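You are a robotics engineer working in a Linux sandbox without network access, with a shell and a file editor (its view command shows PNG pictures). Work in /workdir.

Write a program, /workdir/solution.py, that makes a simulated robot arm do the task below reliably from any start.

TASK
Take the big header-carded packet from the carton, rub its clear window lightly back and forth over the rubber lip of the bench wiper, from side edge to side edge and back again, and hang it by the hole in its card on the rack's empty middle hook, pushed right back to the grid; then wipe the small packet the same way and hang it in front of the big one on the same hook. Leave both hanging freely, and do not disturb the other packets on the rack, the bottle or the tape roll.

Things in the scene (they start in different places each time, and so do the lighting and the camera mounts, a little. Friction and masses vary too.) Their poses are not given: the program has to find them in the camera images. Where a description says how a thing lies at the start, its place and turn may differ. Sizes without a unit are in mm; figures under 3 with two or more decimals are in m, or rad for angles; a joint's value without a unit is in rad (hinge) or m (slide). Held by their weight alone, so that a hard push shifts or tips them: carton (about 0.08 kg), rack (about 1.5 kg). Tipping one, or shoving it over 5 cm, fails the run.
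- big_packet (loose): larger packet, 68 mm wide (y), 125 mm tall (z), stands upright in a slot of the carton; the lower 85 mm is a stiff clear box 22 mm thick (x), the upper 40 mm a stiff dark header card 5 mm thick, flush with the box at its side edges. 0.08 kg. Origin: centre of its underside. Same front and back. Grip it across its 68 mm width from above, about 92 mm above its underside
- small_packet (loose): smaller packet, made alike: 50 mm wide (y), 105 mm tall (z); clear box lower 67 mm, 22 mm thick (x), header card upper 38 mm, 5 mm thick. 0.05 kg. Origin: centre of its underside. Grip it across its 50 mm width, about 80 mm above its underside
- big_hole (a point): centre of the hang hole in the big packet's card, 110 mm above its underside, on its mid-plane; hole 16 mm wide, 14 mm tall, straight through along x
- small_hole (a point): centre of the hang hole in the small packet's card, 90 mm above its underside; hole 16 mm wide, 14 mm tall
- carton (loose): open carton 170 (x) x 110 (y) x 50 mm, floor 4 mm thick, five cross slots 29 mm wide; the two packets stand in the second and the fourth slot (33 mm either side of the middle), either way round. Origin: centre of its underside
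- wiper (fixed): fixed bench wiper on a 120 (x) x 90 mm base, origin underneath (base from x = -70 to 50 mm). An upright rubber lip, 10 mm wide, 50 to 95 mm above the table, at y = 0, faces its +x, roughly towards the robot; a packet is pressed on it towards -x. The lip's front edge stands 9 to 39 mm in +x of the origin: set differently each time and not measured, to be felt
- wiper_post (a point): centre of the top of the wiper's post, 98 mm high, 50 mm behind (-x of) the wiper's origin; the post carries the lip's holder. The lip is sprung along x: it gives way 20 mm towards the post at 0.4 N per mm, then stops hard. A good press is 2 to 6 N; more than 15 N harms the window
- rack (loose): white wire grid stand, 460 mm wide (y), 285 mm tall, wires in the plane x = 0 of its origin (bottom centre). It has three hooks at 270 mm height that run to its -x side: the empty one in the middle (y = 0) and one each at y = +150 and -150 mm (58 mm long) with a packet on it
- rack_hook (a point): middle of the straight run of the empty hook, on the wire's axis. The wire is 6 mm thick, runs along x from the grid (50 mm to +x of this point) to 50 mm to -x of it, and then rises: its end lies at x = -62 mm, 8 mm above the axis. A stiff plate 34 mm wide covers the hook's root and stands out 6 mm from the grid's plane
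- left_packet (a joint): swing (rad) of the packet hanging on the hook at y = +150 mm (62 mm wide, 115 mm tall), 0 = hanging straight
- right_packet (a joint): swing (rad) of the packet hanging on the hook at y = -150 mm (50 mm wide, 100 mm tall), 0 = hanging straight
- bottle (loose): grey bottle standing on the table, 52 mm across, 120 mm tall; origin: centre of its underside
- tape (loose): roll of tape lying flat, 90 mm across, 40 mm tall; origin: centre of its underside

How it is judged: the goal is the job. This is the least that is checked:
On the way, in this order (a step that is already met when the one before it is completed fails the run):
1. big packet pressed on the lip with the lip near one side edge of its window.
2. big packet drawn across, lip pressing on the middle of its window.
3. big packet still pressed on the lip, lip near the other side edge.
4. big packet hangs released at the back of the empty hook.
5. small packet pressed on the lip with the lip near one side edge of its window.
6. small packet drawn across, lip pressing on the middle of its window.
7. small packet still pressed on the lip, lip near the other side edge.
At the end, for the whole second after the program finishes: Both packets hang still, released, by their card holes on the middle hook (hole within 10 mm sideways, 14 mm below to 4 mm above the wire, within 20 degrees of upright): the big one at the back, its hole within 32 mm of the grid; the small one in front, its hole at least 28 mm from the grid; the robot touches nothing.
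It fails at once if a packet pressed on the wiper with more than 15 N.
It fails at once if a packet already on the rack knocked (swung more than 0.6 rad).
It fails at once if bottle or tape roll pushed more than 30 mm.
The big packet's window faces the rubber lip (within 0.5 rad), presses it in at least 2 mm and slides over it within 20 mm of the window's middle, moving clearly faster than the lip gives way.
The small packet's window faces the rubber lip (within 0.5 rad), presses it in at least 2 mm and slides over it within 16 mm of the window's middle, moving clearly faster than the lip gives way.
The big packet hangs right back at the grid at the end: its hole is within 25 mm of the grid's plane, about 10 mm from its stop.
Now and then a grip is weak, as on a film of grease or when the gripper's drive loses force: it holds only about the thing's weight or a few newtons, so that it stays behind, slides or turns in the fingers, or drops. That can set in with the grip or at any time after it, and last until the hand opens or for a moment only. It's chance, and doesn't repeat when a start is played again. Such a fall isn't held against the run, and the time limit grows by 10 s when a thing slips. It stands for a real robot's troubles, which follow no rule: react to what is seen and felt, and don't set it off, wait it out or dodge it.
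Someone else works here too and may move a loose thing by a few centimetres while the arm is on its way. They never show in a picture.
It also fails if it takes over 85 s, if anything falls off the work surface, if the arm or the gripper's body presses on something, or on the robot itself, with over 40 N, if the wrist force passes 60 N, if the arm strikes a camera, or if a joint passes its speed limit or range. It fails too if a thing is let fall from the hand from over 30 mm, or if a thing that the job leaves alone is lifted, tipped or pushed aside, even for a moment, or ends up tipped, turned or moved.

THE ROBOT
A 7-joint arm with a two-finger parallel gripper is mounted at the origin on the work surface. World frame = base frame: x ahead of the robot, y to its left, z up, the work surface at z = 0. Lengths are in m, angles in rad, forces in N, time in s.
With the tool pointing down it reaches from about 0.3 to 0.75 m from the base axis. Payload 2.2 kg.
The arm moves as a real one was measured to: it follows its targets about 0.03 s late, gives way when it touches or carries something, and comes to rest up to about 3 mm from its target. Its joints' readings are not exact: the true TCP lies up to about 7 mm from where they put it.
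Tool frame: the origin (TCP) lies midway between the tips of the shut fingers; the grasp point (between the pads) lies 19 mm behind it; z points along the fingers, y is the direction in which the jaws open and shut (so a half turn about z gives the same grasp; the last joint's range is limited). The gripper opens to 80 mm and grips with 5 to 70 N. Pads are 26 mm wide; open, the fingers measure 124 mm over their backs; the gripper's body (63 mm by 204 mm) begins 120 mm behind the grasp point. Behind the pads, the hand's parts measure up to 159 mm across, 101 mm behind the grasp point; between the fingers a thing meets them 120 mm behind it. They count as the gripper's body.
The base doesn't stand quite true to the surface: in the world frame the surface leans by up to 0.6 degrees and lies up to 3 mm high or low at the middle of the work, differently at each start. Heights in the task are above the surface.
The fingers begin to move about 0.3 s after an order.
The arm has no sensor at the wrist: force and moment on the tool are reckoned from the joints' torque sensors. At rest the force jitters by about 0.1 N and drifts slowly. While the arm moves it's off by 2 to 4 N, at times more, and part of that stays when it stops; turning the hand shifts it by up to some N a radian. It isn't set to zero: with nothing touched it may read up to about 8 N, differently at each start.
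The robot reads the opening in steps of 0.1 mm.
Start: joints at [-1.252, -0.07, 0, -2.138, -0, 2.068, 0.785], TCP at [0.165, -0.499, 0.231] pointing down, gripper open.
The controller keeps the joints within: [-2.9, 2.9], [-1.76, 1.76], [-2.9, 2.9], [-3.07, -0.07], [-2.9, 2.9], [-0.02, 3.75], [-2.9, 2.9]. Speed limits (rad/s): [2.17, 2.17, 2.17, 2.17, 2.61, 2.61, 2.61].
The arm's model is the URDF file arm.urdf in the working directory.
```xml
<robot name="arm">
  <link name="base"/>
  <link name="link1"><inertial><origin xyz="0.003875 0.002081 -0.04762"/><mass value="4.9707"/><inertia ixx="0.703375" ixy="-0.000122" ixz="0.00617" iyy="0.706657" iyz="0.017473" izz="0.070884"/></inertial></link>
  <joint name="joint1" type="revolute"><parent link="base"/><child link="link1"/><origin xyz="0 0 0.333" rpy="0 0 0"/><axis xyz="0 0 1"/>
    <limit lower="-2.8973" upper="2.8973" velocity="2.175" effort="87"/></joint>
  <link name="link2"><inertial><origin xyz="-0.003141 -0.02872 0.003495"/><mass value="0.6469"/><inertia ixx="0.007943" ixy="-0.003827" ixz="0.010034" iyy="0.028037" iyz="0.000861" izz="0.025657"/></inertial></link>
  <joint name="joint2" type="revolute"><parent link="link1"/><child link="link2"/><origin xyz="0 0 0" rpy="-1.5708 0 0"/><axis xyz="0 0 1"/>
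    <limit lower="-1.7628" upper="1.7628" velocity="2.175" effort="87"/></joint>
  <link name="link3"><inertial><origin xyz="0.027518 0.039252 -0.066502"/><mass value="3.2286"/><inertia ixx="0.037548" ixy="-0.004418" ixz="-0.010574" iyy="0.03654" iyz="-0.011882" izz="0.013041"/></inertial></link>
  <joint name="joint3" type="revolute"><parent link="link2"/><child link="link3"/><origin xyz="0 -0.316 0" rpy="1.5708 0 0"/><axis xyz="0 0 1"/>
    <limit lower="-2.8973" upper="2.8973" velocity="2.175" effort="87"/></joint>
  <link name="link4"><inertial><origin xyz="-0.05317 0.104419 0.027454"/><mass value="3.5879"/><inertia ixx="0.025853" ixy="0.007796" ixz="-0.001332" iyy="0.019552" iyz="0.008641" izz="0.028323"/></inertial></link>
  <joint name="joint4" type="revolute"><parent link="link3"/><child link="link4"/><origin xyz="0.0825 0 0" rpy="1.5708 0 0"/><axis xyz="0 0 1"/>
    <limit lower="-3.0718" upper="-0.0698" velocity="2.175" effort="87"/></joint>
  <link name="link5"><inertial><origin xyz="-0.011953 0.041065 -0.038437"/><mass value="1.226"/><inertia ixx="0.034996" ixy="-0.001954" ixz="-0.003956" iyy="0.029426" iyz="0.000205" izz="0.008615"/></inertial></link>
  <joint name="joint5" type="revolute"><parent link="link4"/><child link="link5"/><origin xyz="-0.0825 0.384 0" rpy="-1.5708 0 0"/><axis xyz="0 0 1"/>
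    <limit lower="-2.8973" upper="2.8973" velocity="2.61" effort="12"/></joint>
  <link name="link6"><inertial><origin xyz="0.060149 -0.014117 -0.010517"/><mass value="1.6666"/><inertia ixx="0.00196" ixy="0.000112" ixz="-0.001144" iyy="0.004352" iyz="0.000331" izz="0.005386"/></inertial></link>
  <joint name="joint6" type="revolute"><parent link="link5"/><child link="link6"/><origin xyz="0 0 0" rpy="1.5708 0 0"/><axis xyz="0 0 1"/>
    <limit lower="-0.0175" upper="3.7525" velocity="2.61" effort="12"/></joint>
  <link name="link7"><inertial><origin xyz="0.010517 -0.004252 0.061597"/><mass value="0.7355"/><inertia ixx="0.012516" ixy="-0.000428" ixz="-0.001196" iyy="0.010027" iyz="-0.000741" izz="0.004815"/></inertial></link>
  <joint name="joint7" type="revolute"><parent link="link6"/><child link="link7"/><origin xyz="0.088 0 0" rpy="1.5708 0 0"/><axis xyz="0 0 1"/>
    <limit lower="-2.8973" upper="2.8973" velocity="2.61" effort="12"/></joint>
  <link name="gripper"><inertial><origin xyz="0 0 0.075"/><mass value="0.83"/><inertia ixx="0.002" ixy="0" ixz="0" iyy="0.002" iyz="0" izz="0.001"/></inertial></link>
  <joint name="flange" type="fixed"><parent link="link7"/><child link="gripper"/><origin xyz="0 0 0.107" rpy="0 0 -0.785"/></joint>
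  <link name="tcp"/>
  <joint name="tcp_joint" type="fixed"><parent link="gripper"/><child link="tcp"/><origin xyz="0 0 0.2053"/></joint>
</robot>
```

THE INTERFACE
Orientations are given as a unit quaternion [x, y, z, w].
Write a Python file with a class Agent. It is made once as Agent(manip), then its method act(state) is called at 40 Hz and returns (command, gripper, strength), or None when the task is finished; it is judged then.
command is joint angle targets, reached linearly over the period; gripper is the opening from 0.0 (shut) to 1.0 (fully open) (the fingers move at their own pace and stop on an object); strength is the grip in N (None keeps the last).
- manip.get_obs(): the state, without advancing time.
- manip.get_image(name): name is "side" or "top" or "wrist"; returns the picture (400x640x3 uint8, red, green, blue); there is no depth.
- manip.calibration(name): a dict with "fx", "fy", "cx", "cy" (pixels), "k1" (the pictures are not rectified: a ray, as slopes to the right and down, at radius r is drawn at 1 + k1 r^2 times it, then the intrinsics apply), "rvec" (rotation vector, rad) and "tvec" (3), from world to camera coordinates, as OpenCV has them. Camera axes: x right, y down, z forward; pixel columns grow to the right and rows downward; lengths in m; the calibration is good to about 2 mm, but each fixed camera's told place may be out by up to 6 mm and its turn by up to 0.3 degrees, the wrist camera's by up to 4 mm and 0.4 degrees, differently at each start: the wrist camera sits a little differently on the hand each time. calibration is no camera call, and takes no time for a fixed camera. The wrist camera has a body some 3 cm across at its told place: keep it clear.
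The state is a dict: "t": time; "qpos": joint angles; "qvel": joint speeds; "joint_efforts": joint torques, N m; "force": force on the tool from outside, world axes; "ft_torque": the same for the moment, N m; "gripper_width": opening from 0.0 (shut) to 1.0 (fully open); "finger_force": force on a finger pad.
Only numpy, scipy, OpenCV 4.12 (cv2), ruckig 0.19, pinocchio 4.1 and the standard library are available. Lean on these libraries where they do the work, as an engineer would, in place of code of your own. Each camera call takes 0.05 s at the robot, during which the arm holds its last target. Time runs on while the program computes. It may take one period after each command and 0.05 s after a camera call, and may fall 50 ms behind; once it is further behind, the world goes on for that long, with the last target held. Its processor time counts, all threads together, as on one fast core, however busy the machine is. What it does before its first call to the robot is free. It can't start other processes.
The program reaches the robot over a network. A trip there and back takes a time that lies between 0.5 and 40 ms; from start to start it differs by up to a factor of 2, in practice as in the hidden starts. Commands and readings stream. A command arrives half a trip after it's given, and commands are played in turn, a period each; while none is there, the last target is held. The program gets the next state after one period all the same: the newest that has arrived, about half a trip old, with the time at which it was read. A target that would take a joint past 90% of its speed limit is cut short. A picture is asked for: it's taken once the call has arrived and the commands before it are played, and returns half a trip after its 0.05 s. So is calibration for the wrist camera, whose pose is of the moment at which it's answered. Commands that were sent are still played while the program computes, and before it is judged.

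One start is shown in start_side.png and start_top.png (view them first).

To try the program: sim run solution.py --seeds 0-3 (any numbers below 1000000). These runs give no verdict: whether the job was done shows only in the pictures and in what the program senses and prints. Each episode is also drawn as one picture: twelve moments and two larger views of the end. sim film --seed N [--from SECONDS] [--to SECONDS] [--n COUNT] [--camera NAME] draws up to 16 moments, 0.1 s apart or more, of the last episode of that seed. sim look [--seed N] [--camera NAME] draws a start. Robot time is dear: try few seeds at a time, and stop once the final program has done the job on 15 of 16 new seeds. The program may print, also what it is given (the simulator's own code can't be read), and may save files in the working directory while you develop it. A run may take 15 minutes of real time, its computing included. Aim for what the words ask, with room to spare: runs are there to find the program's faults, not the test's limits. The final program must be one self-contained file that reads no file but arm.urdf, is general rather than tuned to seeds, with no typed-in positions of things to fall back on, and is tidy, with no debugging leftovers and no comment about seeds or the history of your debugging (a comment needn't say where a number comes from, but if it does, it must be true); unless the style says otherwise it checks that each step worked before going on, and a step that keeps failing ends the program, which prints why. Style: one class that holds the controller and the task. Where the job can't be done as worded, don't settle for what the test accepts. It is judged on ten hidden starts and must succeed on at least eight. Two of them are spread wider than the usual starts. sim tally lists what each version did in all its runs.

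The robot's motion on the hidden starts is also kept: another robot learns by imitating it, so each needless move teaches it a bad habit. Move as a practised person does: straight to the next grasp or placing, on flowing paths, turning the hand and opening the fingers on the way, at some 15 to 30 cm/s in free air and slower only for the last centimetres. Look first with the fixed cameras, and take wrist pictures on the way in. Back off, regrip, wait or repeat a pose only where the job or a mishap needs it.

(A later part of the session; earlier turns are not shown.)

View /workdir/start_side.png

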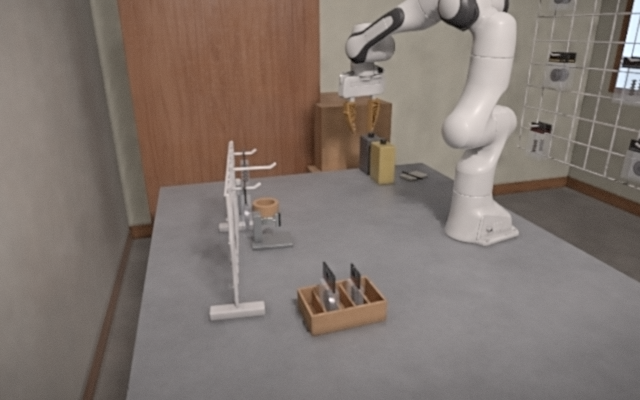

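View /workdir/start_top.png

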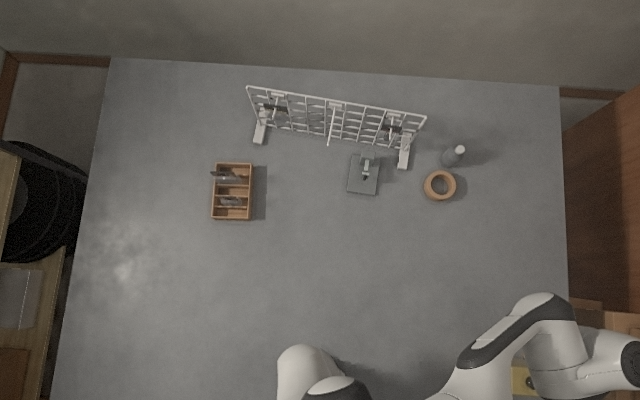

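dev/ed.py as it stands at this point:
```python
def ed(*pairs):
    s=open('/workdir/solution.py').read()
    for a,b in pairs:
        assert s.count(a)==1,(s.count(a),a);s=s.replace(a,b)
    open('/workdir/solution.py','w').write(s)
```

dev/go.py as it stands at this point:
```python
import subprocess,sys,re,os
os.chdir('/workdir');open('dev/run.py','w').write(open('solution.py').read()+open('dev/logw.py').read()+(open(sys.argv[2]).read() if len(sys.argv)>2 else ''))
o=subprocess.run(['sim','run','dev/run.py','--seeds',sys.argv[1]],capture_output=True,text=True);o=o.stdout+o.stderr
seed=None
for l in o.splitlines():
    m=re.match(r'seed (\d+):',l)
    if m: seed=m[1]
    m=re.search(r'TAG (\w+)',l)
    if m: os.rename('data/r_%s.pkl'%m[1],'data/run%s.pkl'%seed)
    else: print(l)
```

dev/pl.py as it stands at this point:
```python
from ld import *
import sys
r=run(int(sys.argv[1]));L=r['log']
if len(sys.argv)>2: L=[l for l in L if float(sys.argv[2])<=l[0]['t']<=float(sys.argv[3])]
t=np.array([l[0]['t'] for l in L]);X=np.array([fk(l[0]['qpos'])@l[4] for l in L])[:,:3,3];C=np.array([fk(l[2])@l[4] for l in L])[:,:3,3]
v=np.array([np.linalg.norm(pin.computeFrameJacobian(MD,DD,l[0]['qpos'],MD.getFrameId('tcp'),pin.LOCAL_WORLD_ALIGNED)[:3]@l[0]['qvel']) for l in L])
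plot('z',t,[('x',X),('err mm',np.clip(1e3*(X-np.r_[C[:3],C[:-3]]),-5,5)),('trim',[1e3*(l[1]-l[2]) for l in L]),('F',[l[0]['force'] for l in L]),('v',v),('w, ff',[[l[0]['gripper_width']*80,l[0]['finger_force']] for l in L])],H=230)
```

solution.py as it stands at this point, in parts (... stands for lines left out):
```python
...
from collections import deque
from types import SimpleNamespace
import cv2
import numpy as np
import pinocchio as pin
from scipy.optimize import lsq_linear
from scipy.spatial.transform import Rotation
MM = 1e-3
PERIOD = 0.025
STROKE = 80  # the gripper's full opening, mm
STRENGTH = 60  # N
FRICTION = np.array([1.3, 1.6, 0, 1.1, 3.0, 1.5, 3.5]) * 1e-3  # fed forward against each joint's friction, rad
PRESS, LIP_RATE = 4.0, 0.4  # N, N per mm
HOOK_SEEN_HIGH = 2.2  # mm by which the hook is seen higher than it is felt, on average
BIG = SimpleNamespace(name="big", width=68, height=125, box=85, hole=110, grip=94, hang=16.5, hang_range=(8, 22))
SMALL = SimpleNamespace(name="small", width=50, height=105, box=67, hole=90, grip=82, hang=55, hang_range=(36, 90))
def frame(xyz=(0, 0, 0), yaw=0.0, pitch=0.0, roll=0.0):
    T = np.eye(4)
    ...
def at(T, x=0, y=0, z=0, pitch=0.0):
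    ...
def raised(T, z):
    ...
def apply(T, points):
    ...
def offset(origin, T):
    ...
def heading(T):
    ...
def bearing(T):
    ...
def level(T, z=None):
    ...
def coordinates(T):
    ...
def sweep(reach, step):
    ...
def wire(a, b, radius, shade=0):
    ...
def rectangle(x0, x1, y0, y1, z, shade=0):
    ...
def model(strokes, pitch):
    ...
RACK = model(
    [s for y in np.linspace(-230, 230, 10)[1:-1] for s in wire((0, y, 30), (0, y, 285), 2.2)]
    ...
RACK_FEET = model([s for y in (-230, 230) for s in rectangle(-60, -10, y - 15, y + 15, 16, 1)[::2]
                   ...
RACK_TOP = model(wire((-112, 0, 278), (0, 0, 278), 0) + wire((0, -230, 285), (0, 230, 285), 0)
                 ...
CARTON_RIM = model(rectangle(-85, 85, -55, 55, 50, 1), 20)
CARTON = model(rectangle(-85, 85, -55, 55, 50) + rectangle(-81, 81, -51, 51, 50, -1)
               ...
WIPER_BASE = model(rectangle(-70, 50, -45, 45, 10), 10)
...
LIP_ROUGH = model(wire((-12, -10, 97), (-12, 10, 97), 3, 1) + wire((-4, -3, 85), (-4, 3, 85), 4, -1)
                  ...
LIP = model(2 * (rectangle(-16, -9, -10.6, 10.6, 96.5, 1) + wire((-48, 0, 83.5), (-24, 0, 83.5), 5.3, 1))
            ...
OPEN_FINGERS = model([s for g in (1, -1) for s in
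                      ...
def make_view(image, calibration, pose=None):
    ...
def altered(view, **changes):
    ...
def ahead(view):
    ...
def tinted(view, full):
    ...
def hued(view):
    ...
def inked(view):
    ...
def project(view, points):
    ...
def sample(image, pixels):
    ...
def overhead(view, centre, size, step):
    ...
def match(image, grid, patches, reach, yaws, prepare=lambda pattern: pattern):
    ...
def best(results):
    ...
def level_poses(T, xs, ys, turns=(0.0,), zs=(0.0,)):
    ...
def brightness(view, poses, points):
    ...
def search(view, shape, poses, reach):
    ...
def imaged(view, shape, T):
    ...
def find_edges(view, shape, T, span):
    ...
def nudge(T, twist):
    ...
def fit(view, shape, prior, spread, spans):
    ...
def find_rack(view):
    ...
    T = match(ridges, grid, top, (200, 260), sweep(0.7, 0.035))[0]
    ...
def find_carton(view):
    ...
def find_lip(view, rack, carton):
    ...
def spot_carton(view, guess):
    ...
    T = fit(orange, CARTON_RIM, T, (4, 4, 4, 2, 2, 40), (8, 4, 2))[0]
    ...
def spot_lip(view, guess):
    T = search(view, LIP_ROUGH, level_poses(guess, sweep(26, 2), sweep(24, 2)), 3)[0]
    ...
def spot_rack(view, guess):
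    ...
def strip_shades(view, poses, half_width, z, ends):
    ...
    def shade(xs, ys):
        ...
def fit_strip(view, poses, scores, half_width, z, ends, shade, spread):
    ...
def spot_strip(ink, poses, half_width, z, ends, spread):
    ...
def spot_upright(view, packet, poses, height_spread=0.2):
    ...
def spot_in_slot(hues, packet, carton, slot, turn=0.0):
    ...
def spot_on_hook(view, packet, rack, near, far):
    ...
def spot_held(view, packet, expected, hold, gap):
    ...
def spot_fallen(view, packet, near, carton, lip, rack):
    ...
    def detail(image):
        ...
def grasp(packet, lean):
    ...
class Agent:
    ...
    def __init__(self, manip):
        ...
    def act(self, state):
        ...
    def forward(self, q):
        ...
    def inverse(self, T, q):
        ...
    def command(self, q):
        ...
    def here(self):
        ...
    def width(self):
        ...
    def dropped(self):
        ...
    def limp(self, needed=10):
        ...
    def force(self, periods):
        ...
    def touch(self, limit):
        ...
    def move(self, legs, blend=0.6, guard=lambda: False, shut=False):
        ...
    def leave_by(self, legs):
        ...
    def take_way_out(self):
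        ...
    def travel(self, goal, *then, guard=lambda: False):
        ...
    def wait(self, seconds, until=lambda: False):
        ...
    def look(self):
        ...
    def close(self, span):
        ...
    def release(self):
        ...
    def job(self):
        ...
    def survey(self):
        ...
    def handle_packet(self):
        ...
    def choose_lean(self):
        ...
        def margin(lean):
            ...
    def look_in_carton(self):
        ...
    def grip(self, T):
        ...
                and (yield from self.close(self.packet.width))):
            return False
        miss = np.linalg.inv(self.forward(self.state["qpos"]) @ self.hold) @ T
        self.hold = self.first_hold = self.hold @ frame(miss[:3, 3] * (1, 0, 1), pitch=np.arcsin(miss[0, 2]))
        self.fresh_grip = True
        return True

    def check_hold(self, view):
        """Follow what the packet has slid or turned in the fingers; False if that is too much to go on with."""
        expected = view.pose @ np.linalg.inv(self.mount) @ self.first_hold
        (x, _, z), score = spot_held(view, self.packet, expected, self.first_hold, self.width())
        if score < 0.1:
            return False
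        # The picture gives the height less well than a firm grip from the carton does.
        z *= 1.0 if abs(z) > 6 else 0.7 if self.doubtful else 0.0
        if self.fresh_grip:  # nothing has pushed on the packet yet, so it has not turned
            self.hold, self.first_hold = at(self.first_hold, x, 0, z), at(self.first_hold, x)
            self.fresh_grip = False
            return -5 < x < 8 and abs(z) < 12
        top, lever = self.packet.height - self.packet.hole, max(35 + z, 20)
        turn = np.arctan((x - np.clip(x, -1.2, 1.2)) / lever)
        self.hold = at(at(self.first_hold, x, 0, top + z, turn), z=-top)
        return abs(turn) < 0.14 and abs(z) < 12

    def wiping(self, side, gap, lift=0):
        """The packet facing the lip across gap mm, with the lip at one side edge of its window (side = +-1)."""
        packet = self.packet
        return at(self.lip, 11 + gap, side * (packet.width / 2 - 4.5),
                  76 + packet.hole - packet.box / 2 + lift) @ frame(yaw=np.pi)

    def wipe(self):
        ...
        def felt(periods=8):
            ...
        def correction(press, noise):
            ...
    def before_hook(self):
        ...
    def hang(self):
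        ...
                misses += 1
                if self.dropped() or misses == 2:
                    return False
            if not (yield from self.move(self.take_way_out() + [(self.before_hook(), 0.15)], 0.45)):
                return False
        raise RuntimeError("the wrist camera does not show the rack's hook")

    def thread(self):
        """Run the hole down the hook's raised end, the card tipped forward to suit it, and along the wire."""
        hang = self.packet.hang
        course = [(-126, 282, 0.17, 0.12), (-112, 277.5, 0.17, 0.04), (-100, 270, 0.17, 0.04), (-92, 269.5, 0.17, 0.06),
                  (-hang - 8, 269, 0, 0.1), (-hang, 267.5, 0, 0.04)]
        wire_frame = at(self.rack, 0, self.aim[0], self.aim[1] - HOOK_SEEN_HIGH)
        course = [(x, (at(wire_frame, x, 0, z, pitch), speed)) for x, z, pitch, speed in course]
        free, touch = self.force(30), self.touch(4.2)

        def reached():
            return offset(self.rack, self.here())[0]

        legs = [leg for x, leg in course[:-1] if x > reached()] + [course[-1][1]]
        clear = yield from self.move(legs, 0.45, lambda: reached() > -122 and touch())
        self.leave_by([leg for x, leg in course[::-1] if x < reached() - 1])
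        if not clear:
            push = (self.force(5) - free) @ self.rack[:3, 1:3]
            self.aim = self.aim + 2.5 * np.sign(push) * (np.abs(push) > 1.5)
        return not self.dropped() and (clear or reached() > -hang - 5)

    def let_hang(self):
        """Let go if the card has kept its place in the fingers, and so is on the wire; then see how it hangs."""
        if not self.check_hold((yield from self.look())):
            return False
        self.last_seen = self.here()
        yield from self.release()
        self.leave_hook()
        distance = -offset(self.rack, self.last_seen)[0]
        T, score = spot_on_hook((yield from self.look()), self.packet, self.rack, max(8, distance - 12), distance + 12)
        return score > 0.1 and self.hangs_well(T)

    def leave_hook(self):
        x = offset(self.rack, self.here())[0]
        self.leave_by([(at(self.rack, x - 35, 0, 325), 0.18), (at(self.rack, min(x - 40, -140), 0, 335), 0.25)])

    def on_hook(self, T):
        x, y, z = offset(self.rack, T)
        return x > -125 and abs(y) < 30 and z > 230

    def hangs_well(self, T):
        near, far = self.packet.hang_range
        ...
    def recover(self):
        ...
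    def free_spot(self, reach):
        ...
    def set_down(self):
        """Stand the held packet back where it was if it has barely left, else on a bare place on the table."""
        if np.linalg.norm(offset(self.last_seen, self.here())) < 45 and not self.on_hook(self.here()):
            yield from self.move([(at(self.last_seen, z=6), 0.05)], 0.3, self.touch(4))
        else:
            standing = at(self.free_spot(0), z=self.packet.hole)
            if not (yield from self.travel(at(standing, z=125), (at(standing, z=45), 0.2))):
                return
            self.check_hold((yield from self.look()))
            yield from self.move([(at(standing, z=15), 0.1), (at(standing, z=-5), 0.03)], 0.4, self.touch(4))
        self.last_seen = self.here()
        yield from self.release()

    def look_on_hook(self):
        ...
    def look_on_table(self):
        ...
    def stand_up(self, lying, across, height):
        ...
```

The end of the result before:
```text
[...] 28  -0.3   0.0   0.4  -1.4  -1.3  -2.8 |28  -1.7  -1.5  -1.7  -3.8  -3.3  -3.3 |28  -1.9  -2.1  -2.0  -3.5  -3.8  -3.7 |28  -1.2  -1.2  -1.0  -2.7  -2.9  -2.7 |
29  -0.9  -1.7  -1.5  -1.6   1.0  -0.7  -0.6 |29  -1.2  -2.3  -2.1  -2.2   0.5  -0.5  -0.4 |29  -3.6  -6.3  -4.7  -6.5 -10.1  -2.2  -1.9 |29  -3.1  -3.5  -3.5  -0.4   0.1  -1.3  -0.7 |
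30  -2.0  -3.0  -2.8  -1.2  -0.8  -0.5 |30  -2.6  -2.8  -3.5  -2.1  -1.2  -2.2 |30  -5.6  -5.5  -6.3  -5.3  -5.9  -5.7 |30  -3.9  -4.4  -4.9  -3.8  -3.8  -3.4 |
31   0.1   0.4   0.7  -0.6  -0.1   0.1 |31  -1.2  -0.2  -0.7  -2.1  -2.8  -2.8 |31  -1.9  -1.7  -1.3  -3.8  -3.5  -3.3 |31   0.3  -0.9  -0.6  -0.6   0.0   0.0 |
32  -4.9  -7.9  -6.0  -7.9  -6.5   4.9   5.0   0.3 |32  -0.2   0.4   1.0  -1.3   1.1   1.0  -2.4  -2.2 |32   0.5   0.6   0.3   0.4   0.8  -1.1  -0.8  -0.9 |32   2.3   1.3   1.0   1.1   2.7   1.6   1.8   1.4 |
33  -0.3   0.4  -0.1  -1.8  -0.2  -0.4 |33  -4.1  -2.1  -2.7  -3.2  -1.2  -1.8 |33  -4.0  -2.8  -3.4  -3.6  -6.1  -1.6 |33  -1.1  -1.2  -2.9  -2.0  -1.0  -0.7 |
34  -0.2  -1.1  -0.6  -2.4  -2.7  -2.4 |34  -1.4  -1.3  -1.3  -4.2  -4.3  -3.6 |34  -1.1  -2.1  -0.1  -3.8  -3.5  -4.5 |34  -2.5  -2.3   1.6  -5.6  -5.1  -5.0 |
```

```bash
cd /workdir/dev; cat > e14.py <<'E'
from ed import ed
s=open('/workdir/solution.py').read()
ed((s[s.index('    def check_hold(self'):s.index('    def wiping(self')],'''    def check_hold(self, view, most_turn=0.14):
        """Follow what the packet has slid or turned in the fingers; False if that is too much to go on with."""
        expected = view.pose @ np.linalg.inv(self.mount) @ self.first_hold
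        (x, _, z), score = spot_held(view, self.packet, expected, self.first_hold, self.width())
        if score < 0.1:
            return False
        slid = abs(z) > 14
        # The picture gives the height less well than a firm grip from the carton does, and badly if the card glints.
        z *= 0.0 if score < 0.6 else 1.0 if abs(z) > 6 else 0.7 if self.doubtful else 0.0
        if self.fresh_grip:  # nothing has pushed on the packet yet, so it has not turned
            self.hold, self.first_hold = at(self.first_hold, x, 0, z), at(self.first_hold, x)
            self.fresh_grip = False
            return -5 < x < 8 and not slid
        top, lever = self.packet.height - self.packet.hole, max(35 + z, 20)
        turn = np.arctan((x - np.clip(x, -1.2, 1.2)) / lever)
        self.hold = at(at(self.first_hold, x, 0, top + z, turn), z=-top)
        return abs(turn) < most_turn and not slid

'''),
(s[s.index('    def thread(self'):s.index('        self.last_seen = self.here()\n        yield from self.release()\n        self.leave_hook()')],'''    def thread(self):
        """Run the hole down the hook's raised end, the card tipped forward to suit it, and along the wire.
        Give way wherever the wire pushes across the hole, since the rack is easily dragged."""
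        hang, free = self.packet.hang, self.force(30)
        course = [(-126, 282, 0.17, 0.12), (-112, 277.5, 0.17, 0.04), (-100, 270, 0.17, 0.04), (-92, 269.5, 0.17, 0.06),
                  (-hang - 8, 269, 0, 0.1), (-hang, 267.5, 0, 0.04)]

        def legs(points):
            y, z = self.aim - (0, HOOK_SEEN_HIGH)
            return [(at(self.rack, x, y, z + height, pitch), speed) for x, height, pitch, speed in points]

        def reached():
            return offset(self.rack, self.here())[0]

        def push():
            return (self.force(5) - free) @ self.rack[:3, :3]

        for _ in range(5):
            to_go = [point for point in course[:-1] if point[0] > reached()] + course[-1:]
            clear = yield from self.move(legs(to_go), 0.45, lambda: reached() > -122 and np.linalg.norm(push()) > 4)
            if clear or self.dropped():
                break
            along, across = push()[0], push()[1:]
            if -along > max(3, np.linalg.norm(across)):
                break
            ease = 2.5 * np.sign(across) * (np.abs(across) > 1.8)
            self.aim = self.aim + ease
            yield from self.move([(at(self.here(), 0, *ease), 0.03)], 0.2)
        self.leave_by(legs(point for point in course[::-1] if point[0] < reached() - 1))
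        return not self.dropped() and (clear or reached() > -hang - 5)

    def let_hang(self):
        """Let go if the hook has not swept the card aside, and so is through it; then see how the packet hangs."""
        if not self.check_hold((yield from self.look()), most_turn=0.5):
            return False
'''))
E
python3 e14.py; cat > aim.tpl <<'E'

_A2 = Agent
class Agent(_A2):
    seen = ()
    def thread(s):
        if s.packet.name not in s.seen:
            s.seen += (s.packet.name,); s.aim = np.array(PLAN[s.packet is SMALL], float)
        r = yield from super().thread(); s.notes.append('aim %s' % s.aim); return r
E
sed "s/PLAN/[(0,8),(0,-6)]/" aim.tpl > inject.py; python3 go.py 32 dev/inject.py; cp data/run32.pkl data/run932.pkl; sed "s/PLAN/[(7,0),(0,5)]/" aim.tpl > inject.py; python3 go.py 35 dev/inject.py; python3 pl.py 932 11 38
```

View /workdir/pics/z.png

```text
seed 32: ran (45.63 s, 0.68 s of it while the program computed)
  peaks (forces smoothed over 0.04 s; joint_speed as a share of its limit): {'wrist_N': 11.04, 'joint_speed': 0.54}
  printed:
    31.1 s: setting the small packet down to grip it afresh.
    Both packets are wiped and hung.
    
    big lean 0.34 | 2.4 carton [ 1.9 -14.1  3.7] 0.70 | 2.4 in_slot [ 470. -345.  98.] 0.73 | 2.4 in_slot [ 536. -341. 118.] 0.45 | 2.4 in_slot [ 543. -327.  98.] 0.12 | 2.4 in_slot [ 536. -341. 118.] 0.45 | 6.6 lip [-1.1 7.7 -0.2] 0.85 | 6.6 held [-0.4 0.3 -4. ] 0.42 | wipe True 4.0 N depth 11.0 | 11.9 rack [ 4.5 -11.1 -0.4] 0.69 | 11.9 held [-0. -0. -4.6] 0.23 | thread True [ 0.3 0.4 -4.7] | aim [0. 3.] | 15.4 held [-0.1 -0.2 -5.5] 0.32 | 16.0 on_hook [-16.5  1.1 263.8] 0.29 | 
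    small lean 0.34 | 19.0 carton [-0.5 -0.6 -0.4] 0.74 | 19.0 in_slot [ 469. -346.  97.] 0.76 | 23.3 lip [-0.2 -0.1 -0.3] 0.85 | 23.3 held [0.2 0.4 0.9] 1.04 | wipe True 3.6 N depth 11.0 | 28.1 rack [ 0.2 -0.5 -0.3] 0.61 | 28.1 held [0.1 0.4 0.9] 0.85 | thread False [-5.2 0.1 2.4] | aim [ 0. -6.] | 30.1 rack [ 5.1 -0.2 0.2] 0.60 | 30.1 held [-0.1 0.3 -1.8] 0.84 | thread False [-4.6 0.2 1.8] | aim [ 0. -6.] | 33.1 held [-0.1 0.3 -1. ] 0.98 | 
    small lean 0.34 | 36.3 upright [433. -0. 93.] 1.10 | 36.3 fallen [433. -0. 93.] 11.33 | 40.4 rack [-1.2 0.1 0.3] 0.66 | 40.4 held [-1.2 0.4 -2.1] 0.99 | thread True [ 0.4 -0.1 -1.9] | aim [0. 0.] | 42.8 held [ 0.1 0.4 -0.7] 1.12 | 43.3 on_hook [-5.450e+01 -1.000e-01 2.638e+02] 0.53
    weak []
seed 32 drawn, picture: /workdir/pics/film_101_32.png
1 run
seed 35: ran (47.33 s, 0.72 s of it while the program computed)
  peaks (forces smoothed over 0.04 s; joint_speed as a share of its limit): {'wrist_N': 9.15, 'joint_speed': 0.55}; upsets: ['rack was moved 22 mm at 7.3 s']
  printed:
    17.3 s: setting the big packet down to grip it afresh.
    Both packets are wiped and hung.
    
    big lean 0.26 | 3.9 carton [ 4.4 -1.  4.8] 0.87 | 3.9 in_slot [342. 279. 99.] 0.76 | 3.9 in_slot [405. 301. 99.] 0.66 | 3.9 in_slot [348. 266. 119.] 1.41 | 3.9 in_slot [348. 266. 119.] 1.41 | 7.8 lip [-1.5 1.9 -0.2] 0.93 | 7.8 held [-0.3 0.8 -0.3] 1.68 | wipe True 3.6 N depth 11.0 | 13.3 rack [ 1.5 -25.2 -3.6] 0.76 | 13.3 held [-0.5 0.5 -4.1] 0.87 | 14.1 rack [0.4 1.2 1.1] 0.79 | 14.1 held [-0.5 0.6 -4.2] 0.82 | thread False [-4.1 -0.3 2.5] | aim [7. 0.] | 16.2 rack [ 6.8 0.2 -1.6] 0.82 | 16.2 held [-0.5 0.6 -4.1] 0.83 | thread False [-3.8 -1.9 1.7] | aim [7. 0.] | 19.2 held [-0.1 -0. -1.2] 1.26 | 
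    big lean 0.26 | 22.5 upright [454. -91. 114.] 1.23 | 22.5 fallen [454. -91. 114.] 15.35 | 26.2 rack [ 1.4 0.8 -3.7] 0.77 | 26.2 held [-1.1 -0. -4.5] 0.78 | thread True [ 1.2 0.3 -0.8] | aim [0. 0.] | 28.9 held [-0.1 0.7 -5.1] 0.80 | 29.5 on_hook [-16.  0.7 263.8] 1.07 | 
    small lean 0.26 | 32.5 carton [ 0.2 -1. -0.9] 0.84 | 32.5 in_slot [406. 300. 98.] 0.73 | 36.6 lip [0.1 0.2 0.5] 0.89 | 36.6 held [-0.6 0.9 -0.3] 1.76 | wipe True 4.0 N depth 11.0 | 41.7 rack [-0.4 -0.6 0.2] 0.77 | 41.7 held [-0.2 0.8 -2.8] 0.81 | thread True [-0.8 0.5 -4.2] | aim [0. 2.5] | 44.5 held [-0.2 0.9 -2.8] 0.84 | 45.1 on_hook [-54.1  0.7 263.8] 0.96
    weak []
seed 35 drawn, picture: /workdir/pics/film_102_35.png
1 run
cp: cannot stat 'data/run32.pkl': No such file or directory
Traceback (most recent call last):
  File "/workdir/dev/pl.py", line 3, in <module>
    r=run(int(sys.argv[1]));L=r['log']
  File "/workdir/dev/ld.py", line 45, in run
    def run(n): return pickle.load(open('/workdir/data/run%d.pkl'%n,'rb'))
                                   ~~~~^^^^^^^^^^^^^^^^^^^^^^^^^^^^^^^^^^
FileNotFoundError: [Errno 2] No such file or directory: '/workdir/data/run932.pkl'
```

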